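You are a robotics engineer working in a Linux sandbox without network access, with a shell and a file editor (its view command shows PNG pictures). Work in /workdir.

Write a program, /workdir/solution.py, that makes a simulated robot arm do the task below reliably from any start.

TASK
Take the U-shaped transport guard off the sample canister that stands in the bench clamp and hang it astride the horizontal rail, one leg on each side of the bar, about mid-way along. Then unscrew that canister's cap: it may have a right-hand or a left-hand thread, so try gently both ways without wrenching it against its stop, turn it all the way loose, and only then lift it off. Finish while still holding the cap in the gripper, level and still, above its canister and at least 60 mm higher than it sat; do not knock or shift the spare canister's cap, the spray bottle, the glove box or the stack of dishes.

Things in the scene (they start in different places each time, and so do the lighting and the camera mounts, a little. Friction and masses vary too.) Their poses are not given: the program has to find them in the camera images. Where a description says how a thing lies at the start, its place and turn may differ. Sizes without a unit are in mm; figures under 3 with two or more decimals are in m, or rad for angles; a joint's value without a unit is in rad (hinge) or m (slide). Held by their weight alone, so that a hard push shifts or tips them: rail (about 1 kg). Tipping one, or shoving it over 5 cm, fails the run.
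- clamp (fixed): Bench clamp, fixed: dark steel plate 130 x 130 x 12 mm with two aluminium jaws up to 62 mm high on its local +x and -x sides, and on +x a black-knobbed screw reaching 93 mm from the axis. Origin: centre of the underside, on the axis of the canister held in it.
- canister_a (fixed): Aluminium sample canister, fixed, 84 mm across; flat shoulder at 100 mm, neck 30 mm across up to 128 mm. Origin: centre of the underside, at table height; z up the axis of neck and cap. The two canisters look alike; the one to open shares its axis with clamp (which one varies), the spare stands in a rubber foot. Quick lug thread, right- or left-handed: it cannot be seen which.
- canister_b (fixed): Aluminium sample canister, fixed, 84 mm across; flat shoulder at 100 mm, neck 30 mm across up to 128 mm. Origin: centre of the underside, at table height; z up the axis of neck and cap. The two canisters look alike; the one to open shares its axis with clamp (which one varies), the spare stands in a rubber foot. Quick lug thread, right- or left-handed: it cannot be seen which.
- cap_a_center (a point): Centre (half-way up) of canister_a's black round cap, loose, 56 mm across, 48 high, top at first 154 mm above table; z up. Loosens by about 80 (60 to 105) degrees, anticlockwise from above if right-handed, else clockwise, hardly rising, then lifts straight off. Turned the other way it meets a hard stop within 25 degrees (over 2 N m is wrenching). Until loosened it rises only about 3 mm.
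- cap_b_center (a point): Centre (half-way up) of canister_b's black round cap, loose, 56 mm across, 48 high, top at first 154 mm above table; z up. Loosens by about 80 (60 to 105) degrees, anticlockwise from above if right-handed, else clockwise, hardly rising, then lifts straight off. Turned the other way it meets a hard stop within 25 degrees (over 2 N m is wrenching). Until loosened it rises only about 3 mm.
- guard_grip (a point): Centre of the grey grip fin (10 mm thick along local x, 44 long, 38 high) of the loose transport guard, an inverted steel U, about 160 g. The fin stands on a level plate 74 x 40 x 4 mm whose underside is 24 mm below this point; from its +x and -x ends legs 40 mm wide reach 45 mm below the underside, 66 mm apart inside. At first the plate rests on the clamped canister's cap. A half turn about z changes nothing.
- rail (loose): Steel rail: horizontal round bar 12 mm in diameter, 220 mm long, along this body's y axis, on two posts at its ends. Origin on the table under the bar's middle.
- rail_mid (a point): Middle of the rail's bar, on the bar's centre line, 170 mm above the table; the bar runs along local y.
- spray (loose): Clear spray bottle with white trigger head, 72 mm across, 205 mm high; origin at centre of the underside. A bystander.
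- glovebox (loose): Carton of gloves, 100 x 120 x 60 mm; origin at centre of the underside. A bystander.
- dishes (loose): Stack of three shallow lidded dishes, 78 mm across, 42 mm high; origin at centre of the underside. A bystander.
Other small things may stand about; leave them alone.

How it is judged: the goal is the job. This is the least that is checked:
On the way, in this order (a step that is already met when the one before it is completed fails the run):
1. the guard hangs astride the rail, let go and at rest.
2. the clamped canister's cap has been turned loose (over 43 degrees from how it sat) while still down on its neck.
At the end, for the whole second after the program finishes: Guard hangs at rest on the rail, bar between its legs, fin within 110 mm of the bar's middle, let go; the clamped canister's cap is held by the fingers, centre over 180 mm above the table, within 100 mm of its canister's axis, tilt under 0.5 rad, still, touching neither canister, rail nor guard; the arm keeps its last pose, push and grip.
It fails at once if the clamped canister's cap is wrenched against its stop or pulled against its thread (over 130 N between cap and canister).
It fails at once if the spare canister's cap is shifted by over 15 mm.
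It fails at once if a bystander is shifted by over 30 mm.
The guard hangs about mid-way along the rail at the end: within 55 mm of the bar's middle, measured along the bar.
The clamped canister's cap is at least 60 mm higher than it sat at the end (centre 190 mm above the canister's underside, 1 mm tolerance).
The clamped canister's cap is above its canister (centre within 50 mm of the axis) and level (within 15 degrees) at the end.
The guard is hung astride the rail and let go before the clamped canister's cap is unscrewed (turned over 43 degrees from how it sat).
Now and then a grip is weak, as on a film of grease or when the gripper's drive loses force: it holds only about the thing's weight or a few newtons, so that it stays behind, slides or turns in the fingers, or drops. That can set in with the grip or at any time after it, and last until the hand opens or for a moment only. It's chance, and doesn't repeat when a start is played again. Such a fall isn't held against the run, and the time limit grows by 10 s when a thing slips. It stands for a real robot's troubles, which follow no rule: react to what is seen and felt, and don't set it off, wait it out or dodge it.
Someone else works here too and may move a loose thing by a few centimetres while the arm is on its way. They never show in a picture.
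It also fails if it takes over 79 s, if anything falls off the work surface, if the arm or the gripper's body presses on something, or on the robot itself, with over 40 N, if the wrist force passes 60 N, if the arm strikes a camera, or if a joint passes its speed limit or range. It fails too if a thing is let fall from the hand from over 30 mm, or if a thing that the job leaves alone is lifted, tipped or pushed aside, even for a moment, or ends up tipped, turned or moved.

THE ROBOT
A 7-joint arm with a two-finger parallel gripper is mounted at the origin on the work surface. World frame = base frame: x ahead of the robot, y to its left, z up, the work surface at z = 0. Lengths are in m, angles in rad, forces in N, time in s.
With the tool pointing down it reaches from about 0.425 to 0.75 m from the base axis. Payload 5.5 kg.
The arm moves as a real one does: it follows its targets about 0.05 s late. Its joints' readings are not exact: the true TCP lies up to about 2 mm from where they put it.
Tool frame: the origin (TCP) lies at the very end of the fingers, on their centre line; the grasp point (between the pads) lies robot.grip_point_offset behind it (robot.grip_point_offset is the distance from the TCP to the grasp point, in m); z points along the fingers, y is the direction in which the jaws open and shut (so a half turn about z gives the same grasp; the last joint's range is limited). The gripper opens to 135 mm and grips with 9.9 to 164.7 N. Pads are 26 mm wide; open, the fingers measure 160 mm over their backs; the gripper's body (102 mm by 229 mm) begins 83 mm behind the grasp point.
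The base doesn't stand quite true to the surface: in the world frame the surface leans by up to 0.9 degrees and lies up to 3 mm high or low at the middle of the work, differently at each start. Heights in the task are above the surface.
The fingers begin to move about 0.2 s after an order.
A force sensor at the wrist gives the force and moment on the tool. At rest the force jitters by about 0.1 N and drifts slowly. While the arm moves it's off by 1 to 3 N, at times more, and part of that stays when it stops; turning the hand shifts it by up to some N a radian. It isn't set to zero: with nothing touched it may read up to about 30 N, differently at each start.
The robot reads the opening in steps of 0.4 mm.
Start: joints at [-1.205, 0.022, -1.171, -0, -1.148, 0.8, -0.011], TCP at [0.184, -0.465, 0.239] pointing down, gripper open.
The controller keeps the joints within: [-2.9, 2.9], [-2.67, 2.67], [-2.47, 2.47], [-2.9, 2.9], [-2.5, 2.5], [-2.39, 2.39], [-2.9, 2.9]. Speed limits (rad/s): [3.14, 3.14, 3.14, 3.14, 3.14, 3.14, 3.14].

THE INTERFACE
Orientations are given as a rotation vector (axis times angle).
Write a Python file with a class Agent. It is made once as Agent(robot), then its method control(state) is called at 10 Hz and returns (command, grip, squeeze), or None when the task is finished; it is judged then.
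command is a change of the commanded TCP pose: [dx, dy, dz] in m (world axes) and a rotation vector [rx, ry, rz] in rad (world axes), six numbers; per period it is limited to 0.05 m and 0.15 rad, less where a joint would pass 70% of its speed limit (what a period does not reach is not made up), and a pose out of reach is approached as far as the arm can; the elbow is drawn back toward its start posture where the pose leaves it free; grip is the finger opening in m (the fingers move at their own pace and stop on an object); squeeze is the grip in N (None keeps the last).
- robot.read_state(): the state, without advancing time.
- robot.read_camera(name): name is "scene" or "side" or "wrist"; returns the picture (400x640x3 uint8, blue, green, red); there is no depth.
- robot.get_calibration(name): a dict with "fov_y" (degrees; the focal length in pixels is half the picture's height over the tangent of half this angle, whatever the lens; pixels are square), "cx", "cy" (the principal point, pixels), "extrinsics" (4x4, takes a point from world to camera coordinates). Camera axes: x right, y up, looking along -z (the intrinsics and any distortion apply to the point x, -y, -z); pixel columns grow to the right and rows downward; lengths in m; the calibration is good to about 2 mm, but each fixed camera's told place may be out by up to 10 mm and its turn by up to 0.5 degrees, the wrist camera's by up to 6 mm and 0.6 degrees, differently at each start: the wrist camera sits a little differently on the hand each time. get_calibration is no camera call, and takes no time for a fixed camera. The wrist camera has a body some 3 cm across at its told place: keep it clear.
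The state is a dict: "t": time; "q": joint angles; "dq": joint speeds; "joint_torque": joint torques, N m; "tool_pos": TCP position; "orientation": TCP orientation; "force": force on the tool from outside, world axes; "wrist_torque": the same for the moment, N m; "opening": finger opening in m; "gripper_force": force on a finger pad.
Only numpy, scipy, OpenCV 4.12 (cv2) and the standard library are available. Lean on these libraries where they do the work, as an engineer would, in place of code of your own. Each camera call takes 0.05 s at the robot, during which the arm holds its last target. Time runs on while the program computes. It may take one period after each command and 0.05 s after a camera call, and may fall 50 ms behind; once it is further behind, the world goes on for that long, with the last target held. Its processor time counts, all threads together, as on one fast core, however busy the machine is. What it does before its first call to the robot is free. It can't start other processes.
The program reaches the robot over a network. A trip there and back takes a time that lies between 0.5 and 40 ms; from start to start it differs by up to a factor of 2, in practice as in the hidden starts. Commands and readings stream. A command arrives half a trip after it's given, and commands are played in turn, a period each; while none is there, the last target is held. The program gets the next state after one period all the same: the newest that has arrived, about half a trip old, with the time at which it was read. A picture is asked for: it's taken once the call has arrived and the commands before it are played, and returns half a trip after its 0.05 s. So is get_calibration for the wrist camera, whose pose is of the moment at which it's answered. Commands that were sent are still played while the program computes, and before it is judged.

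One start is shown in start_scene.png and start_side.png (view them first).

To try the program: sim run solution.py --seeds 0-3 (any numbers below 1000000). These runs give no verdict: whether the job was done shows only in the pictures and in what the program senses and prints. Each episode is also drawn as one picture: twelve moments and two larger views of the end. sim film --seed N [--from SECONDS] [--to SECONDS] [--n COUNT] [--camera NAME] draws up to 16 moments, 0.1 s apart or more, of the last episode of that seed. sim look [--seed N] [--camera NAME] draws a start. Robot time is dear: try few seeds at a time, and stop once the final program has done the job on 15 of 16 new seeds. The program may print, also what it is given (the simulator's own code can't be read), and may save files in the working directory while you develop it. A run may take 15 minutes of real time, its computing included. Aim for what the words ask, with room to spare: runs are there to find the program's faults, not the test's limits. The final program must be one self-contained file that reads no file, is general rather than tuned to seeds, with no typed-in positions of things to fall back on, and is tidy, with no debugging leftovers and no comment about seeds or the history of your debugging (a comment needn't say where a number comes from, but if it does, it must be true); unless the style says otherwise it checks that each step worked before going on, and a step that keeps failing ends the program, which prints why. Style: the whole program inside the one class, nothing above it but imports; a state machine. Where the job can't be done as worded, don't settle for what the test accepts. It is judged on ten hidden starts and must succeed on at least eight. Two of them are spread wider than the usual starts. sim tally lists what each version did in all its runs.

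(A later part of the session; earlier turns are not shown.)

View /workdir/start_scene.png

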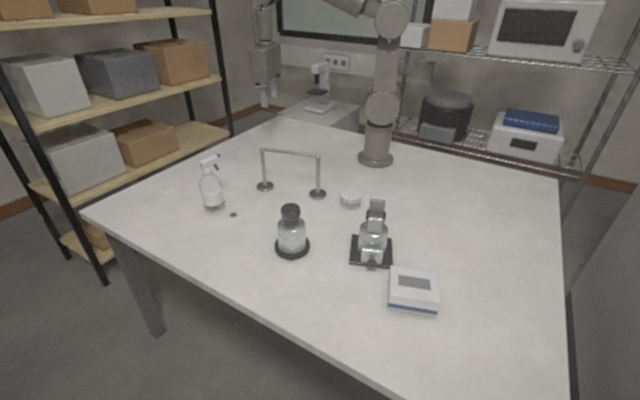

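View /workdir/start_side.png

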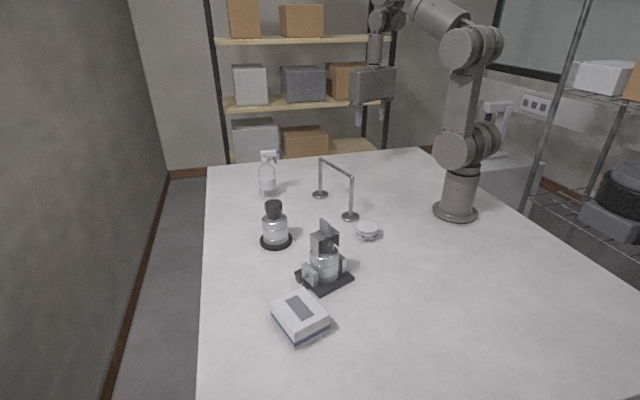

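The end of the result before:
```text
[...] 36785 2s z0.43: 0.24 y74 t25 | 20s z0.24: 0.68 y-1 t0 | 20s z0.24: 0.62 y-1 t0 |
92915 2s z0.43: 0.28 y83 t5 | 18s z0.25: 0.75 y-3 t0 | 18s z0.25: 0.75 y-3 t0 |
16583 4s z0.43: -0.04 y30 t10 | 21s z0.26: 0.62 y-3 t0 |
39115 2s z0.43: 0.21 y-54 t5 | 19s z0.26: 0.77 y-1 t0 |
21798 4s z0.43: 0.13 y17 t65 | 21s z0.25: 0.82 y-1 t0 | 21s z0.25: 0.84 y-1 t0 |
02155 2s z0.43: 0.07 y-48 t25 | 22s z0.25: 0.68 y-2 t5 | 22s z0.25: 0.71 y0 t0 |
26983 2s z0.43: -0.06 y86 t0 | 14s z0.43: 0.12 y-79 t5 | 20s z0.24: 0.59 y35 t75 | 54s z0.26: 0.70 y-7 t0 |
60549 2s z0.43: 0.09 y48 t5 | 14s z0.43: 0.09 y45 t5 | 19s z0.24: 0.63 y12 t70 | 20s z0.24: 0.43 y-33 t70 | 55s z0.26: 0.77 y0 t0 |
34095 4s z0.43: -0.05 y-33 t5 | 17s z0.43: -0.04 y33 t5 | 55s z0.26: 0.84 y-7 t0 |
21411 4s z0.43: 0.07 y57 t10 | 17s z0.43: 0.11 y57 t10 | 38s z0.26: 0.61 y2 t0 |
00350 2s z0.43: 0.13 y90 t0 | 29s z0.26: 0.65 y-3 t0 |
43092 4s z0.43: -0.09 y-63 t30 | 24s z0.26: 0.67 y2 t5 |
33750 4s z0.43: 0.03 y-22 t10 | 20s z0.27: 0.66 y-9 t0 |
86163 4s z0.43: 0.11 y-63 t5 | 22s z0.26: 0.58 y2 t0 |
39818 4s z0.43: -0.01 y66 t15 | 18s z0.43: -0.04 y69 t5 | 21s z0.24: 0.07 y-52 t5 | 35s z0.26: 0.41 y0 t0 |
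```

```bash
cd /workdir; cat > dropA.py <<'E'

class Agent(Agent):
    k=0
    def control(self,state):
        r=super().control(state)
        if r is not None and self.visits['hang_guard']==1:
            self.k+=1
            if 2<=self.k<4: print('DROP',state['t'],state['tool_pos']); return r[0],0.02,r[2]
        return r
E
cat > dropB.py <<'E'

class Agent(Agent):
    k=0
    def control(self,state):
        greasy=self.visits['turn_cap']>=1 and self.visits['grip_cap']==1 and self.grip==0
        if greasy: state=dict(state,opening=0.0554,gripper_force=20.0)
        if self.visits['grip_guard']==1 and self.grip==0 and state['tool_pos'][2]>0.2: self.k=1
        if self.k and self.visits['grip_guard']==1: state=dict(state,gripper_force=5.0)
        r=super().control(state)
        if r is not None and greasy and self.grip==0: return r[0],0.062,r[2]
        return r
E
cat dev.py dropA.py > dA.py; cat dev.py dropB.py > dB.py;cat dev.py drop2.py > dC.py
sim run dA.py --seeds 21-22; sim run dB.py --seeds 23-24; sim run dC.py --seeds 17-17
```

```text
seed 21: ran (70.53 s, 11.75 s of it while the program computed)
  peaks (forces smoothed over 0.04 s; joint_speed as a share of its limit): {'wrist_N': 4.31, 'joint_speed': 0.43}
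  printed:
    tag 51527
    DROP 14.0417 [ 0.5467 -0.1961  0.2694]
    DROP 14.1417 [ 0.5469 -0.1961  0.2653]
    18.3 s: the guard slipped out over the rail -> check_guard
    19.0 s: the guard is not on the rail -> seek_guard
    27.9 s: the guard is not on the table -> check_guard
    30.8 s: the guard is not on the rail -> seek_guard
    39.5 s: the guard is not on the table -> find_guard
    44.8 s: the guard is not on the cap -> seek_guard
    61.8 s: the grip on the guard is not sound -> seek_guard
    68.6 s: the fallen guard lies where the hand cannot take it safely -> failed
    _fingers=0.92 d_on_cap=0.55 d_on_cap=0.49 rd_moved=0.56 _in_hand=0.65 _in_hand=0.64 ack_rail=0.74 _in_hand=0.33 _in_hand=0.08 ack_rail=0.74 ack_rail=0.60 _on_rail=0.34 _on_rail=0.12 en_guard=0.18 en_guard=0.16 en_guard=0.21 en_guard=0.22 ack_rail=0.63 _on_rail=0.36 _on_rail=0.26 en_guard=0.16 en_guard=0.16 en_guard=0.20 en_guard=0.25 d_on_cap=0.32 d_on_cap=0.18 en_guard=0.19 en_guard=0.15 en_guard=0.20 en_guard=0.27 en_guard=0.47 en_guard=0.33 en_guard=0.47 en_guard=0.46
seed 22: stopped at 79.00 s: out of time (79.0 s, 12.78 s of it while the program computed)
  peaks (forces smoothed over 0.04 s; joint_speed as a share of its limit): {'wrist_N': 11.67, 'joint_speed': 0.46}
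  printed:
    tag 32628
    DROP 15.2083 [0.45   0.1899 0.2675]
    DROP 15.3083 [0.4503 0.19   0.2629]
    19.6 s: the guard slipped out over the rail -> check_guard
    24.0 s: the guard is not on the rail -> seek_guard
    32.2 s: the guard is not on the table -> check_guard
    34.8 s: the guard is not on the rail -> seek_guard
    43.1 s: the guard is not on the table -> find_guard
    46.5 s: the guard is not on the cap -> seek_guard
    53.4 s: the guard is not on the table -> check_guard
    56.0 s: the guard is not on the rail -> find_guard
    60.4 s: the guard is not on the cap -> seek_guard
    67.4 s: the guard is not on the table -> check_guard
    70.2 s: the guard is not on the rail -> find_guard
    74.6 s: the guard is not on the cap -> seek_guard
seed 21 drawn, picture: /workdir/pics/film_48_21.png
seed 22 drawn, picture: /workdir/pics/film_48_22.png
2 run
seed 23: ran (61.9 s, 2.79 s of it while the program computed)
  peaks (forces smoothed over 0.04 s; joint_speed as a share of its limit): {'wrist_N': 22.02, 'joint_speed': 0.43}; upsets: ['rail was moved 27 mm at 22.5 s']
  printed:
    tag 04323
    13.7 s: the grip gave way as the guard was lifted -> find_guard
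    28.8 s: the guard hangs 6 mm from the middle, tilted 0 degrees
    43.1 s: the cap slips in the fingers -> grip_cap
    49.0 s: the thread still holds the cap -> grip_cap
    50.4 s: the cap slips in the fingers -> grip_cap
    60.6 s: done; the guard hangs on the rail and the cap is held up
    _fingers=0.94 d_on_cap=0.50 d_on_cap=0.54 rd_moved=0.53 d_on_cap=0.51 d_on_cap=0.51 rd_moved=0.57 _in_hand=0.60 _in_hand=0.60 ack_rail=0.68 _in_hand=0.63 _in_hand=0.63 ack_rail=0.78 _in_hand=0.56 _in_hand=0.56 ack_rail=0.73 ack_rail=0.65 _on_rail=0.49 _on_rail=0.62 find_cap=0.79 _in_hand=0.67 _in_hand=0.60 _in_hand=0.69 _in_hand=0.73
seed 24: ran (77.94 s, 4.0 s of it while the program computed)
  peaks (forces smoothed over 0.04 s; joint_speed as a share of its limit): {'wrist_N': 8.69, 'joint_speed': 0.43}; upsets: ['rail was moved 35 mm at 38.9 s']
  printed:
    tag 13062
    14.5 s: the grip gave way as the guard was lifted -> find_guard
    22.3 s: the grip gave way as the guard was lifted -> find_guard
    30.0 s: the grip gave way as the guard was lifted -> find_guard
    45.6 s: the guard hangs 6 mm from the middle, tilted 0 degrees
    60.3 s: the cap slips in the fingers -> grip_cap
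    76.6 s: done; the guard hangs on the rail and the cap is held up
    _fingers=0.89 d_on_cap=0.51 d_on_cap=0.48 rd_moved=0.43 d_on_cap=0.50 d_on_cap=0.48 rd_moved=0.46 d_on_cap=0.53 d_on_cap=0.48 rd_moved=0.45 d_on_cap=0.52 d_on_cap=0.46 rd_moved=0.44 _in_hand=0.67 _in_hand=0.66 ack_rail=0.62 _in_hand=0.63 _in_hand=0.61 ack_rail=0.80 _in_hand=0.64 _in_hand=0.63 ack_rail=0.74 ack_rail=0.61 _on_rail=0.45 _on_rail=0.39 find_cap=0.80 _in_hand=0.28 _in_hand=0.54 _in_hand=0.51
seed 23 drawn, picture: /workdir/pics/film_50_23.png
seed 24 drawn, picture: /workdir/pics/film_50_24.png
2 run
seed 17: ran (46.1 s, 2.21 s of it while the program computed)
  peaks (forces smoothed over 0.04 s; joint_speed as a share of its limit): {'wrist_N': 11.73, 'joint_speed': 0.43}
  printed:
    tag 00350
    20.0 s: the guard hangs 1 mm from the middle, tilted 0 degrees
    DROP 34.025 [0.5407 0.2467 0.1909]
    DROP 34.125 [0.5408 0.2467 0.2007]
    34.5 s: the cap is sliding in the fingers -> reseat_cap
    36.1 s: the cap could not be put right down -> find_cap
    39.2 s: the cap is not on its canister -> find_cap
    40.6 s: the cap is not on its canister -> find_cap
    41.9 s: the cap is not on its canister -> find_cap
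    43.3 s: the cap is not on its canister -> find_cap
    44.7 s: the cap is not on its canister -> find_cap
    44.7 s: find_cap keeps failing (the cap is not on its canister) -> failed
    _fingers=0.91 d_on_cap=0.47 d_on_cap=0.45 rd_moved=0.59 _in_hand=0.66 _in_hand=0.66 ack_rail=0.75 _in_hand=0.66 _in_hand=0.66 ack_rail=0.76 _in_hand=0.65 _in_hand=0.65 ack_rail=0.70 ack_rail=0.59 _on_rail=0.52 _on_rail=0.74 find_cap=0.78 _in_hand=0.60 _in_hand=0.74 _in_hand=0.61 find_cap=0.35 find_cap=0.34 find_cap=0.37 find_cap=0.36 find_cap=0.36
seed 17 drawn, picture: /workdir/pics/film_51_17.png
1 run
```

```bash
cd /workdir && cat -n solution.py | sed -n 1,480p
```

```bash
cd /workdir && cat -n solution.py | sed -n 481,1000p
```

```bash
cd /workdir && ls -t pics | head -20; cat tail.py dropA.py pv.py pk.py dbg.py; sim tally | tail -30
```

```text
     1	from collections import Counter
     2	from types import SimpleNamespace
     3	
     4	import cv2
     5	import numpy as np
     6	from scipy.optimize import least_squares
     7	from scipy.spatial.transform import Rotation
     8	
     9	
    10	class Agent:
    11	    """Hangs the transport guard on the rail, then unscrews and lifts the clamped canister's cap.
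    12	
    13	    A state machine: every state is a generator that yields one command per period and returns
    14	    the name of the next state. Things are found by fitting their edges to wrist camera pictures.
    15	
    16	    A "pose" is a 4x4 matrix, an "at" is [x, y, z, yaw] of an upright thing, and a "posture" is
    17	    [x, y, z, yaw, pitch, roll] of the hand, with pitch and roll zero when it points down.
    18	    """
    19	
    20	    TRIES = 6                         # entries into one state before the program gives up
    21	    TRAVEL = 0.28                     # TCP height at which a carried guard clears everything
    22	    FIN_ON_CAP = 0.178                # heights above the table
    23	    FIN_ON_RAIL = 0.200
    24	    CAP_CENTRE = 0.130
    25	    CAP_LIFT = 0.080
    26	    SQUEEZE = 20.0                    # light, so that the pads slip before anything is wrenched or pressed
    27	    HOLDING_SQUEEZE = 40.0            # once the cap is off its neck
    28	    STOP_TORQUE = 0.3
    29	    SEEN = 0.27                       # edge score above which a thing counts as found
    30	    SPREAD = (0.01, 0.01, 0.005, 0.1)  # expected error of a roughly known "at"
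    31	    CELL = 0.003                      # grid of the plan views
    32	    CORNERS = ((-1, -1), (-1, 1), (1, -1), (1, 1))
    33	    # Outline of the open fingers in the tool frame, mm, measured in wrist camera pictures.
    34	    FINGER_EDGES = (((13.3, 72.5, 0), (13.3, 79, 0)), ((14.3, -72.5, 0), (14.3, -79.5, 0)),
    35	                    ((13, 80.2, -2), (13, 82.8, -60)), ((13, -81.2, -2), (13, -83.7, -60)),
    36	                    ((-10, 67.4, -1.5), (10, 67.5, -1.5)), ((-9, -68.4, -1.5), (10, -68.1, -1.5)),
    37	                    ((-12, 68, -4), (-12, 68.1, -27)), ((-11.5, -69.4, -4), (-11.5, -69.3, -27)))
    38	
    39	    def __init__(self, robot):
    40	        self.robot = robot
    41	        self.fingers = self.solid(lines=self.FINGER_EDGES, step=1.5)
    42	        self.guard = self.solid([((0, 0, -0.5), (10, 44, 39)), ((0, 0, -22), (74, 40, 4)),
    43	                                 ((35, 0, -46.5), (4, 40, 45)), ((-35, 0, -46.5), (4, 40, 45))], step=3)
    44	        self.plate_ends = self.solid(lines=[((8 * i, 20 * j, -20), (36 * i, 20 * j, -20)) for i, j in self.CORNERS],
    45	                                     step=2)
    46	        self.cap = self.solid(rods=[((0, 0, 0), 2, 56, 48)], step=2)
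    47	        self.cap_silhouette = self.solid(rods=[((0, 0, 0), 2, 56, 48)], step=2, contrast=0.15, dark=True)
    48	        self.clamp = self.solid([((0, 0, 6), (130, 130, 12))], contrast=0.15, dark=True)
    49	        self.canister = self.solid(rods=[((0, 0, 50), 2, 84, 96), ((0, 0, 130), 2, 55, 47)], contrast=None)
    50	        self.rail = self.solid(rods=[((0, 0, 170), 1, 12, 220)]
    51	                               + [((0, y, 89), 2, 12, 162) for y in (-110, 110)]
    52	                               + [((0, y, 4), 2, 70, 8) for y in (-110, 110)], step=5)
    53	        self.grip, self.squeeze = 0.135, self.SQUEEZE
    54	        self.way = 1                  # sense in which the cap is being turned, +1 anticlockwise
    55	        self.swept = 0.0              # hand turn in that sense so far
    56	        self.loose = False            # whether the cap has been seen to come up with the hand
    57	        self.trouble = "none"
    58	        self.visits = Counter()
    59	        self.machine = self.run()
    60	
    61	    def control(self, state):
    62	        self.state = state
    63	        return next(self.machine, None)
    64	
    65	    def run(self):
    66	        name = "survey"
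    67	        while name not in ("done", "failed"):
    68	            self.visits[name] += 1
    69	            if self.visits[name] > self.TRIES:
    70	                name = self.setback("failed", f"{name} keeps failing ({self.trouble})")
    71	            else:
    72	                name = yield from getattr(self, name)()
    73	        if name == "done":
    74	            print(f"{self.state['t']:.1f} s: done; the guard hangs on the rail and the cap is held up")
    75	
    76	    def setback(self, next_state, why):
    77	        self.trouble = why
    78	        print(f"{self.state['t']:.1f} s: {why} -> {next_state}")
    79	        return next_state
    80	
    81	    # ---------------------------------------------------------------- states: the guard
    82	
    83	    def survey(self):
    84	        """Calibrate the camera on the fingers and find the clamp and the rail from high up."""
    85	        if self.visits["survey"] == 1:
    86	            self.posture = self.posture_of(self.hand())
    87	            self.set_camera(self.robot.get_calibration("wrist"))
    88	        first = self.look()
    89	        self.overview = yield from self.look_around()
    90	        fingers = self.sight_fingers([first] + self.overview)
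    91	        self.clamp_at, clamp = self.fit(self.overview, self.clamp_scene, self.spot_clamp(self.overview),
    92	                                        self.SPREAD, (6, 4, 2), calibrate=True)
    93	        self.rail_at, rail = self.spot_rail(self.overview)
    94	        if min(fingers, clamp, rail) < 0.25:
    95	            return self.setback("survey", "the fingers, the clamp or the rail cannot be made out")
    96	        return "find_guard"
    97	
    98	    def find_guard(self):
    99	        """Measure the guard on the cap from two sides; the turn between them refines the calibration."""
   100	        x, y, z, _ = self.clamp_at
   101	        self.grip = 0.06
   102	        yield from self.move([x, y, z + 0.26, self.home_yaw(self.clamp_at)])
   103	        views = [self.look()]
   104	        _, at = self.spot_guard_on_cap(views)
   105	        yield from self.move([*at[:2], at[2] + 0.05, self.nearest_yaw(at, at[3] + np.pi / 2)])
   106	        views.append(self.look())
   107	        score, at = self.spot_guard_on_cap(views)
   108	        if score < self.SEEN:
   109	            return self.guard_missing("find_guard", "the guard is not on the cap")
   110	        if self.visits["grip_guard"] == 0:
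   111	            views += self.overview
   112	        values, _ = self.fit(views, lambda p: self.clamp_scene(p) + [(self.guard, self.upright(p[4:]))],
   113	                             np.r_[self.clamp_at, at], self.SPREAD * 2, (3, 2, 2), calibrate=True)
   114	        self.clamp_at = values[:4]
   115	        self.rail_at, _ = self.fit(self.overview, self.rail_scene, self.rail_at, self.SPREAD)
   116	        return self.take_by_fin("find_guard", self.upright(values[4:]))
   117	
   118	    def grip_guard(self):
   119	        """Come down round the guard, see that it is still there, grip it and lift it."""
   120	        on_table = self.found_by == "seek_guard"
   121	        goal = self.taking(self.guard_pose, self.held)
   122	        above = [*goal[:2], self.TRAVEL, *goal[3:]]
   123	        arrived = True
   124	        if on_table:
   125	            self.grip = self.held.opening
   126	            yield from self.move(above)
   127	            arrived = yield from self.move(self.raised(goal, 0.04), 0.2, self.pushed(10))
   128	        if not (arrived and (yield from self.move(goal, 0.04 if on_table else 0.08, self.pushed(8)))):
   129	            why = "the fingers met something on the way to the guard"
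   130	        elif not on_table and self.guard_moved():
   131	            why = "the guard has been moved"
   132	        else:
   133	            yield from self.close()
   134	            if self.weak() or abs(self.state["opening"] - self.held.width) > 0.003:
   135	                why = "the grip on the guard is not sound"
   136	            elif (yield from self.move(above, 0.25 if on_table else 0.15, self.weak)):
   137	                return "carry_guard" if self.held.hangable else "shift_guard"
   138	            else:
   139	                why = "the grip gave way as the guard was lifted"
   140	                if not self.emptied():
   141	                    felt = self.pushed(6)
   142	                    yield from self.move(goal, 0.1, lambda: felt() or self.emptied())
   143	        yield from self.let_go(self.held.opening)
   144	        yield from self.rise()
   145	        return self.setback(self.found_by, why)
   146	
   147	    def carry_guard(self):
   148	        if (yield from self.move(self.hanging(0.078), 0.35, self.emptied)):
   149	            return "hang_guard"
   150	        return self.setback("seek_guard", "the guard fell on the way")
   151	
   152	    def hang_guard(self):
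   153	        """Lower the guard in stages, looking each time, until it touches the bar with its middle."""
   154	        touching = False
   155	        for _ in range(10):
   156	            if self.emptied():
   157	                yield from self.let_go(0.06)
   158	                return self.setback("check_guard", "the guard slipped out over the rail")
   159	            view = self.look()
   160	            pose = self.guard_in_hand(view)
   161	            if not self.track_rail(view, [(self.guard, pose)]):
   162	                yield from self.rise()
   163	                self.rail_at, _ = self.spot_rail((yield from self.look_around()))
   164	                return self.setback("carry_guard", "the rail is not where it was")
   165	            across, along, height = self.apply(np.linalg.inv(self.upright(self.rail_at)), pose[:3, 3])
   166	            gap = height - self.FIN_ON_RAIL
   167	            if touching and abs(across) < 0.002 and abs(along) < 0.02:
   168	                return "release_guard"
   169	            if touching:
   170	                yield from self.move(self.raised(self.posture, 0.015), 0.1)
   171	                touching = False
   172	            elif gap > 0.068:
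   173	                yield from self.move(self.hanging(0.058), 0.1, self.pushed(8))
   174	            elif abs(across) > 0.004 or abs(along) > 0.01:
   175	                yield from self.move(self.hanging(gap), 0.1, self.pushed(8))
   176	            else:
   177	                felt = self.pushed(6)
   178	                yield from self.move(self.hanging(0.008), 0.1, felt)
   179	                touching = felt() or (yield from self.feel_down(0.026))
   180	        yield from self.rise()
   181	        return self.setback("carry_guard", "the guard could not be centred on the bar")
   182	
   183	    def release_guard(self):
   184	        """Open slowly, so that the guard settles on the bar without rocking."""
   185	        for self.grip in self.state["opening"] + np.r_[np.arange(1, 9) * 0.001, 0.012, 0.02]:
   186	            yield self.command(self.posture)
   187	        yield from self.let_go(0.06)
   188	        return "check_guard"
   189	
   190	    def check_guard(self):
   191	        """See that the guard hangs on the bar; take it again if it is far from the middle."""
   192	        x, y, z, yaw = self.rail_at
   193	        self.grip = 0.06
   194	        yield from self.move([*self.posture[:2], z + 0.26, *self.posture[3:]], 0.2)
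   195	        if np.hypot(*self.posture[:2] - [x, y]) > 0.03 or abs(self.posture[4]) > 0.1:
   196	            yield from self.move([x, y, z + 0.26, self.nearest_yaw(self.rail_at, yaw + np.pi / 2)])
   197	        view = self.look()
   198	        self.track_rail(view)
   199	        score, pose = self.spot_guard_on_rail(view)
   200	        if score < self.SEEN:
   201	            return self.guard_missing("check_guard", "the guard is not on the rail")
   202	        along = self.apply(np.linalg.inv(self.upright(self.rail_at)), pose[:3, 3])[1]
   203	        tilt = np.degrees(np.arccos(min(pose[2, 2], 1)))
   204	        print(f"{self.state['t']:.1f} s: the guard hangs {1e3 * abs(along):.0f} mm from the middle, "
   205	              f"tilted {tilt:.0f} degrees")
   206	        if abs(along) < 0.045:
   207	            return "find_cap"
   208	        if tilt > 20:
   209	            return self.setback("failed", "the guard hangs off the middle, too crooked to be taken again")
   210	        return self.take_by_fin("check_guard", pose)
   211	
   212	    def seek_guard(self):
   213	        """Find a fallen guard where the overview has changed, and choose how to take it."""
   214	        yield from self.rise()
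   215	        self.grip = 0.135
   216	        views = yield from self.look_around()
   217	        self.rail_at, _ = self.spot_rail(views)
   218	        others = [(self.rail, self.upright(self.rail_at)), (self.canister, self.upright(self.clamp_at))]
   219	        found = [self.spot_fallen_guard(views, place, 0.03, others) for place in self.changes(views)]
   220	        _, pose = max(found, key=lambda item: item[0])
   221	        self.latest_overview = views
   222	        yaw, near = self.home_yaw(pose[:3, 3]), []
   223	        for aside in (-0.05, 0.05):
   224	            yield from self.move([*self.apply(self.upright([*pose[:2, 3], 0.25, yaw]), [-0.04, aside, 0]), yaw])
   225	            near.append(self.look())
   226	        score, pose = self.spot_fallen_guard(near, self.apply(pose, [0, 0, -0.025]), 0.015, others)
   227	        if score < self.SEEN:
   228	            return self.guard_missing("seek_guard", "the guard is not on the table")
   229	        values, _ = self.fit(near + views, lambda p: [(self.guard, self.nudged(pose, p))] + others,
   230	                             np.zeros(6), [0.004] * 3 + [0.1] * 3, (3, 2, 2, 2), only=1)
   231	        self.guard_pose = self.nudged(pose, values)
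   232	        self.obstacles = self.map_obstacles(views)
   233	        self.held = self.best_grasp(self.guard_pose)
   234	        if self.held is None:
   235	            return self.setback("failed", "the fallen guard lies where the hand cannot take it safely")
   236	        self.found_by = "seek_guard"
   237	        return "grip_guard"
   238	
   239	    def shift_guard(self):
   240	        """Lay a hemmed-in guard on bare table, turned so that it can be taken by its fin."""
   241	        pose = self.free_place()
   242	        if pose is None:
   243	            return self.setback("failed", "there is no free place to lay the guard down")
   244	        goal = self.taking(pose, self.held)
   245	        if not (yield from self.move([*goal[:2], self.TRAVEL, *goal[3:]], 0.35, self.emptied)):
   246	            return self.setback("seek_guard", "the guard fell on the way")
   247	        yield from self.move(self.raised(goal, 0.016), 0.25, self.pushed(10))
   248	        yield from self.feel_down(0.026)
   249	        yield from self.let_go(self.held.opening)
   250	        yield from self.move(self.raised(self.posture, 0.08), 0.2)
   251	        view = self.look()
   252	        poses = [self.nudged(pose, [0, 0, 0, 0, 0, turn]) for turn in np.radians(np.arange(-12, 13, 3))]
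   253	        score, self.guard_pose = self.search([view], self.guard, poses, self.lattice(0.015, 0.001))
   254	        self.held = self.best_grasp(self.guard_pose)
   255	        if score < self.SEEN or self.held is None:
   256	            return self.setback("seek_guard", "the guard did not come to lie as planned")
   257	        yield from self.rise()
   258	        return "grip_guard"
   259	
   260	    def take_by_fin(self, found_by, pose):
   261	        self.found_by, self.guard_pose = found_by, pose
   262	        self.held = min((self.fin_grasp(0.0, flip) for flip in (1, -1)),
   263	                        key=lambda grasp: abs(self.taking(pose, grasp)[3] - self.posture[3]))
   264	        return "grip_guard"
   265	
   266	    def guard_missing(self, searched, why):
   267	        others = [name for name in ("seek_guard", "check_guard", "find_guard") if name != searched]
   268	        return self.setback(min(others, key=lambda name: self.visits[name]), why)
   269	
   270	    # ---------------------------------------------------------------- states: the cap
   271	
   272	    def find_cap(self):
   273	        x, y, z, _ = self.clamp_at
   274	        yaw = self.home_yaw(self.clamp_at)
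   275	        self.grip = 0.09
   276	        yield from self.move([x - 0.05 * np.cos(yaw), y - 0.05 * np.sin(yaw), z + 0.26, yaw])
   277	        views = [self.look()]
   278	        yield from self.move([x, y, z + 0.195, yaw])
   279	        views.append(self.look())
   280	        heights = np.arange(0, 0.025, 0.003) if self.loose else [0]
   281	        score, pose = self.search(views, self.cap_silhouette, [self.frame([x, y, z + self.CAP_CENTRE])],
   282	                                  self.lattice(0.006, 0.001, heights))
   283	        self.cap_centre, quality = self.fit(views, lambda p: [(self.cap_silhouette, self.frame(p))], pose[:3, 3],
   284	                                            [0.004, 0.004, 0.001], (3, 2, 2))
   285	        if score < self.SEEN or quality < 0.15:
   286	            return self.setback("find_cap", "the cap is not on its canister")
   287	        return "grip_cap"
   288	
   289	    def grip_cap(self):
   290	        home = self.home_yaw(self.cap_centre)
   291	        yaw = home + self.way * min(self.way * (self.posture[3] - home), 0.2)
   292	        goal = [*self.cap_centre[:2], self.cap_centre[2] - 0.008, self.posture[3] if self.loose else yaw]
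   293	        if not (yield from self.move(goal, 0.1, self.pushed(12))):
   294	            yield from self.rise()
   295	            return self.setback("find_cap", "the fingers met something on the way to the cap")
   296	        self.seat = self.posture[:3]
   297	        self.rest_force, self.rest_torque = self.state["force"], self.state["wrist_torque"][2]
   298	        yield from self.close()
   299	        if abs(self.state["opening"] - 0.056) > 0.004:
   300	            return (yield from self.cap_lost("the fingers missed the cap"))
   301	        return "lift_cap" if self.loose else "turn_cap"
   302	
   303	    def turn_cap(self):
   304	        """Turn to a stop and ease off it. A stop after a short turn is the tight one: go the other way."""
   305	        while self.way * (self.rest_torque - self.state["wrist_torque"][2]) < self.STOP_TORQUE:
   306	            if self.weak() or self.way * (self.posture[3] - self.home_yaw(self.cap_centre)) > 2.7:
   307	                yield from self.let_go(0.09)
   308	                return self.setback("grip_cap", "the cap slips in the fingers")
   309	            step = 0.055 if 0.5 < self.swept < 1.85 else 0.022
   310	            self.swept += step
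   311	            # The sensor's zero creeps as the hand turns; a stop rises far faster than this follows.
   312	            self.rest_torque += np.clip(self.state["wrist_torque"][2] - self.rest_torque, -0.7 * step, 0.7 * step)
   313	            yield self.comply(turn=self.way * step)
   314	        for _ in range(4):
   315	            yield self.comply(turn=-self.way * 0.035)
   316	        if self.swept > 1.0:
   317	            return "lift_cap"
   318	        self.way, self.swept = -self.way, 0.1
   319	        return "turn_cap"
   320	
   321	    def lift_cap(self):
   322	        """Draw the cap gently off its neck; the thread holding it down means the other way loosens."""
   323	        before = self.cap_in_hand()
   324	        start, unloaded = self.state["tool_pos"][2], min(self.rest_force[2], self.state["force"][2])
   325	        while self.posture[2] < start + 0.026:
   326	            if self.weak():
   327	                return self.setback("reseat_cap", "the grip on the cap has gone weak")
   328	            if unloaded - self.state["force"][2] > 9:
   329	                yield from self.let_go(0.09, self.raised(self.posture, start - self.posture[2]))
   330	                if self.loose:
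   331	                    self.loose = False
   332	                else:
   333	                    self.way, self.swept = -self.way, 0.1
   334	                return self.setback("grip_cap", "the thread still holds the cap")
   335	            yield self.comply(rise=0.0008 if self.state["tool_pos"][2] < start + 0.004 else 0.003)
   336	        self.squeeze = self.HOLDING_SQUEEZE
   337	        if self.cap_slid(before):
   338	            return self.setback("reseat_cap", "the cap stays behind")
   339	        self.loose = True
   340	        top = self.clamp_at[2] + self.CAP_CENTRE - 0.008 + self.CAP_LIFT
   341	        yield from self.move([*self.seat[:2], top, *self.posture[3:]], 0.12, self.weak)
   342	        slid = self.cap_slid(before)
   343	        yield from self.wait(1)
   344	        if slid or self.weak():
   345	            return self.setback("reseat_cap", "the cap is sliding in the fingers")
   346	        return "done"
   347	
   348	    def reseat_cap(self):
   349	        """Put a slipping cap back down on its neck, to take a fresh grip."""
   350	        self.squeeze = self.SQUEEZE
   351	        yield from self.wait(2)
   352	        felt = self.pushed(10)
   353	
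   354	        def stopped():
   355	            return felt() or self.state["opening"] < 0.05
   356	
   357	        if stopped() or not (yield from self.move([*self.seat, *self.posture[3:]], 0.06, stopped)):
   358	            return (yield from self.cap_lost("the cap could not be put right down"))
   359	        yield from self.let_go(0.09)
   360	        return "grip_cap"
   361	
   362	    def cap_lost(self, why):
   363	        yield from self.let_go(0.09)
   364	        yield from self.rise()
   365	        return self.setback("find_cap", why)
   366	
   367	    # ---------------------------------------------------------------- moving and feeling
   368	
   369	    def command(self, posture):
   370	        step = np.r_[posture[:3] - self.posture[:3],
   371	                     (self.rotation(posture) * self.rotation(self.posture).inv()).as_rotvec()]
   372	        self.posture = posture
   373	        return step, float(self.grip), self.squeeze
   374	
   375	    def wait(self, periods):
   376	        for _ in range(periods):
   377	            yield self.command(self.posture)
   378	
   379	    def move(self, goal, speed=0.42, alarm=lambda: False):
   380	        """Move smoothly round the base to a posture. Returns False if the alarm cut the move short."""
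   381	        goal = np.r_[goal, np.zeros(6 - len(goal))]
   382	        for _ in range(2):
   383	            a, b = (np.r_[np.arctan2(p[1], p[0]), np.hypot(p[0], p[1]), p[2:]] for p in (self.posture, goal))
   384	            d = b - a
   385	            length = np.linalg.norm([d[0] * max(a[1], b[1]), d[1], d[2]])
   386	            angle = max(np.linalg.norm(d[3:] * [1, 1.4, 1.4]), abs(d[3] - d[0]))
   387	            n = int(max(15 * length / speed, 11 * angle, 12 * length ** 0.5)) + 1
   388	            for u in np.minimum(np.arange(1, n + 3) / n, 1):
   389	                p = a + d * u * u * (3 - 2 * u)
   390	                yield self.command(np.r_[p[1] * np.cos(p[0]), p[1] * np.sin(p[0]), p[2:]])
   391	                if alarm():
   392	                    return False
   393	            reached = self.posture_of(self.hand())
   394	            if np.all(np.abs(reached - goal) < [0.006] * 3 + [0.025] * 3):
   395	                break
   396	            yield from self.wait(2)
   397	            self.posture = self.posture_of(self.hand())
   398	        return True
   399	
   400	    def rise(self):
   401	        if self.posture[2] < self.TRAVEL - 0.03:
   402	            yield from self.move([*self.posture[:2], self.TRAVEL, *self.posture[3:]], 0.25)
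   403	
   404	    def feel_down(self, depth):
   405	        """Creep down until something is touched; returns whether it was."""
   406	        felt = self.pushed(3.5)
   407	        for _ in range(round(depth / 0.001)):
   408	            yield self.command(self.raised(self.posture, -0.001))
   409	            if felt():
   410	                return True
   411	        return False
   412	
   413	    def comply(self, turn=0.0, rise=None):
   414	        """Turn or raise the hand on the cap, giving way a little to the forces from the neck."""
   415	        load = self.state["force"] - self.rest_force
   416	        give = self.posture[:3] + 4e-5 * (load - np.clip(load, -4, 4))
   417	        x, y, z = np.clip(give, self.seat + [-0.003, -0.003, 0.001], self.seat + [0.003, 0.003, 0.0025])
   418	        return self.command(np.r_[x, y, z if rise is None else self.posture[2] + rise, self.posture[3] + turn, 0, 0])
   419	
   420	    def close(self):
   421	        self.grip, self.squeeze = 0.0, self.SQUEEZE
   422	        yield from self.wait(3)
   423	        for _ in range(12):
   424	            before = self.state["opening"]
   425	            yield from self.wait(1)
   426	            if abs(self.state["opening"] - before) < 0.0005:
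   427	                break
   428	
   429	    def let_go(self, opening, posture=None):
   430	        self.grip = opening
   431	        yield self.command(self.posture if posture is None else posture)
   432	        for _ in range(15):
   433	            yield from self.wait(1)
   434	            if self.state["opening"] > opening - 0.015:
   435	                break
   436	
   437	    def pushed(self, limit):
   438	        rest = self.state["force"]
   439	        return lambda: np.linalg.norm(self.state["force"] - rest) > limit
   440	
   441	    def emptied(self):
   442	        return self.state["opening"] < self.held.width - 0.0028
   443	
   444	    def weak(self):
   445	        return self.state["gripper_force"] < 0.7 * self.SQUEEZE
   446	
   447	    # ---------------------------------------------------------------- choosing grasps
   448	
   449	    @staticmethod
   450	    def grasp(point, jaws, back, width, on_fin=False):
   451	        """A grasp in the guard's frame: the TCP, the jaws' axis, the direction towards the wrist, what is gripped.
   452	
   453	        The guard can be hung from it if the hand then leans little and its camera sees the bar.
   454	        """
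   455	        hand = np.eye(4)
   456	        hand[:3] = np.c_[np.cross(back, jaws), jaws, np.negative(back), point]
   457	        return SimpleNamespace(hand=hand, planned=hand, width=width, opening=width + (0.035 if on_fin else 0.025),
   458	                               hangable=on_fin and back[2] > 0.6 and hand[2, 0] < 0.1)
   459	
   460	    def fin_grasp(self, slant, flip):
   461	        s = np.sin(slant)
   462	        return self.grasp((0, -0.009 * s * abs(s), -0.013 + 0.012 * abs(s)), (flip, 0, 0), (0, s, np.cos(slant)),
   463	                          0.010, on_fin=True)
   464	
   465	    def grasps(self):
   466	        """Grasps on the fin, on either leg, and across from the fin's top to the plate's underside."""
   467	        found = []
   468	        for side, flip in self.CORNERS:
   469	            found += [self.fin_grasp(side * a, flip) for a in np.radians([0, 20, 40, 50, 65, 80, 90])]
   470	            found += [self.grasp((x, 0, -0.05), (flip, 0, 0), (0, side * np.sin(a), np.cos(a)), 0.004)
   471	                      for x in (-0.035, 0.035) for a in np.radians([65, 90, 110, 125, 140])]
   472	            found += [self.grasp((0, 0, -0.0025), (0, 0, flip), (np.sin(a), side * np.cos(a), 0), 0.043)
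   473	                      for a in np.radians([-25, 0, 25])]
   474	        return found
   475	
   476	    def best_grasp(self, pose):
   477	        """The feasible grasp that leans least, preferring one to hang the guard from; None if there is none."""
   478	        def cost(grasp):
   479	            hand = pose @ grasp.hand
   480	            return not grasp.hangable, hand[2, 2] + 0.01 * abs(self.posture_of(hand)[3] - self.posture[3])
```

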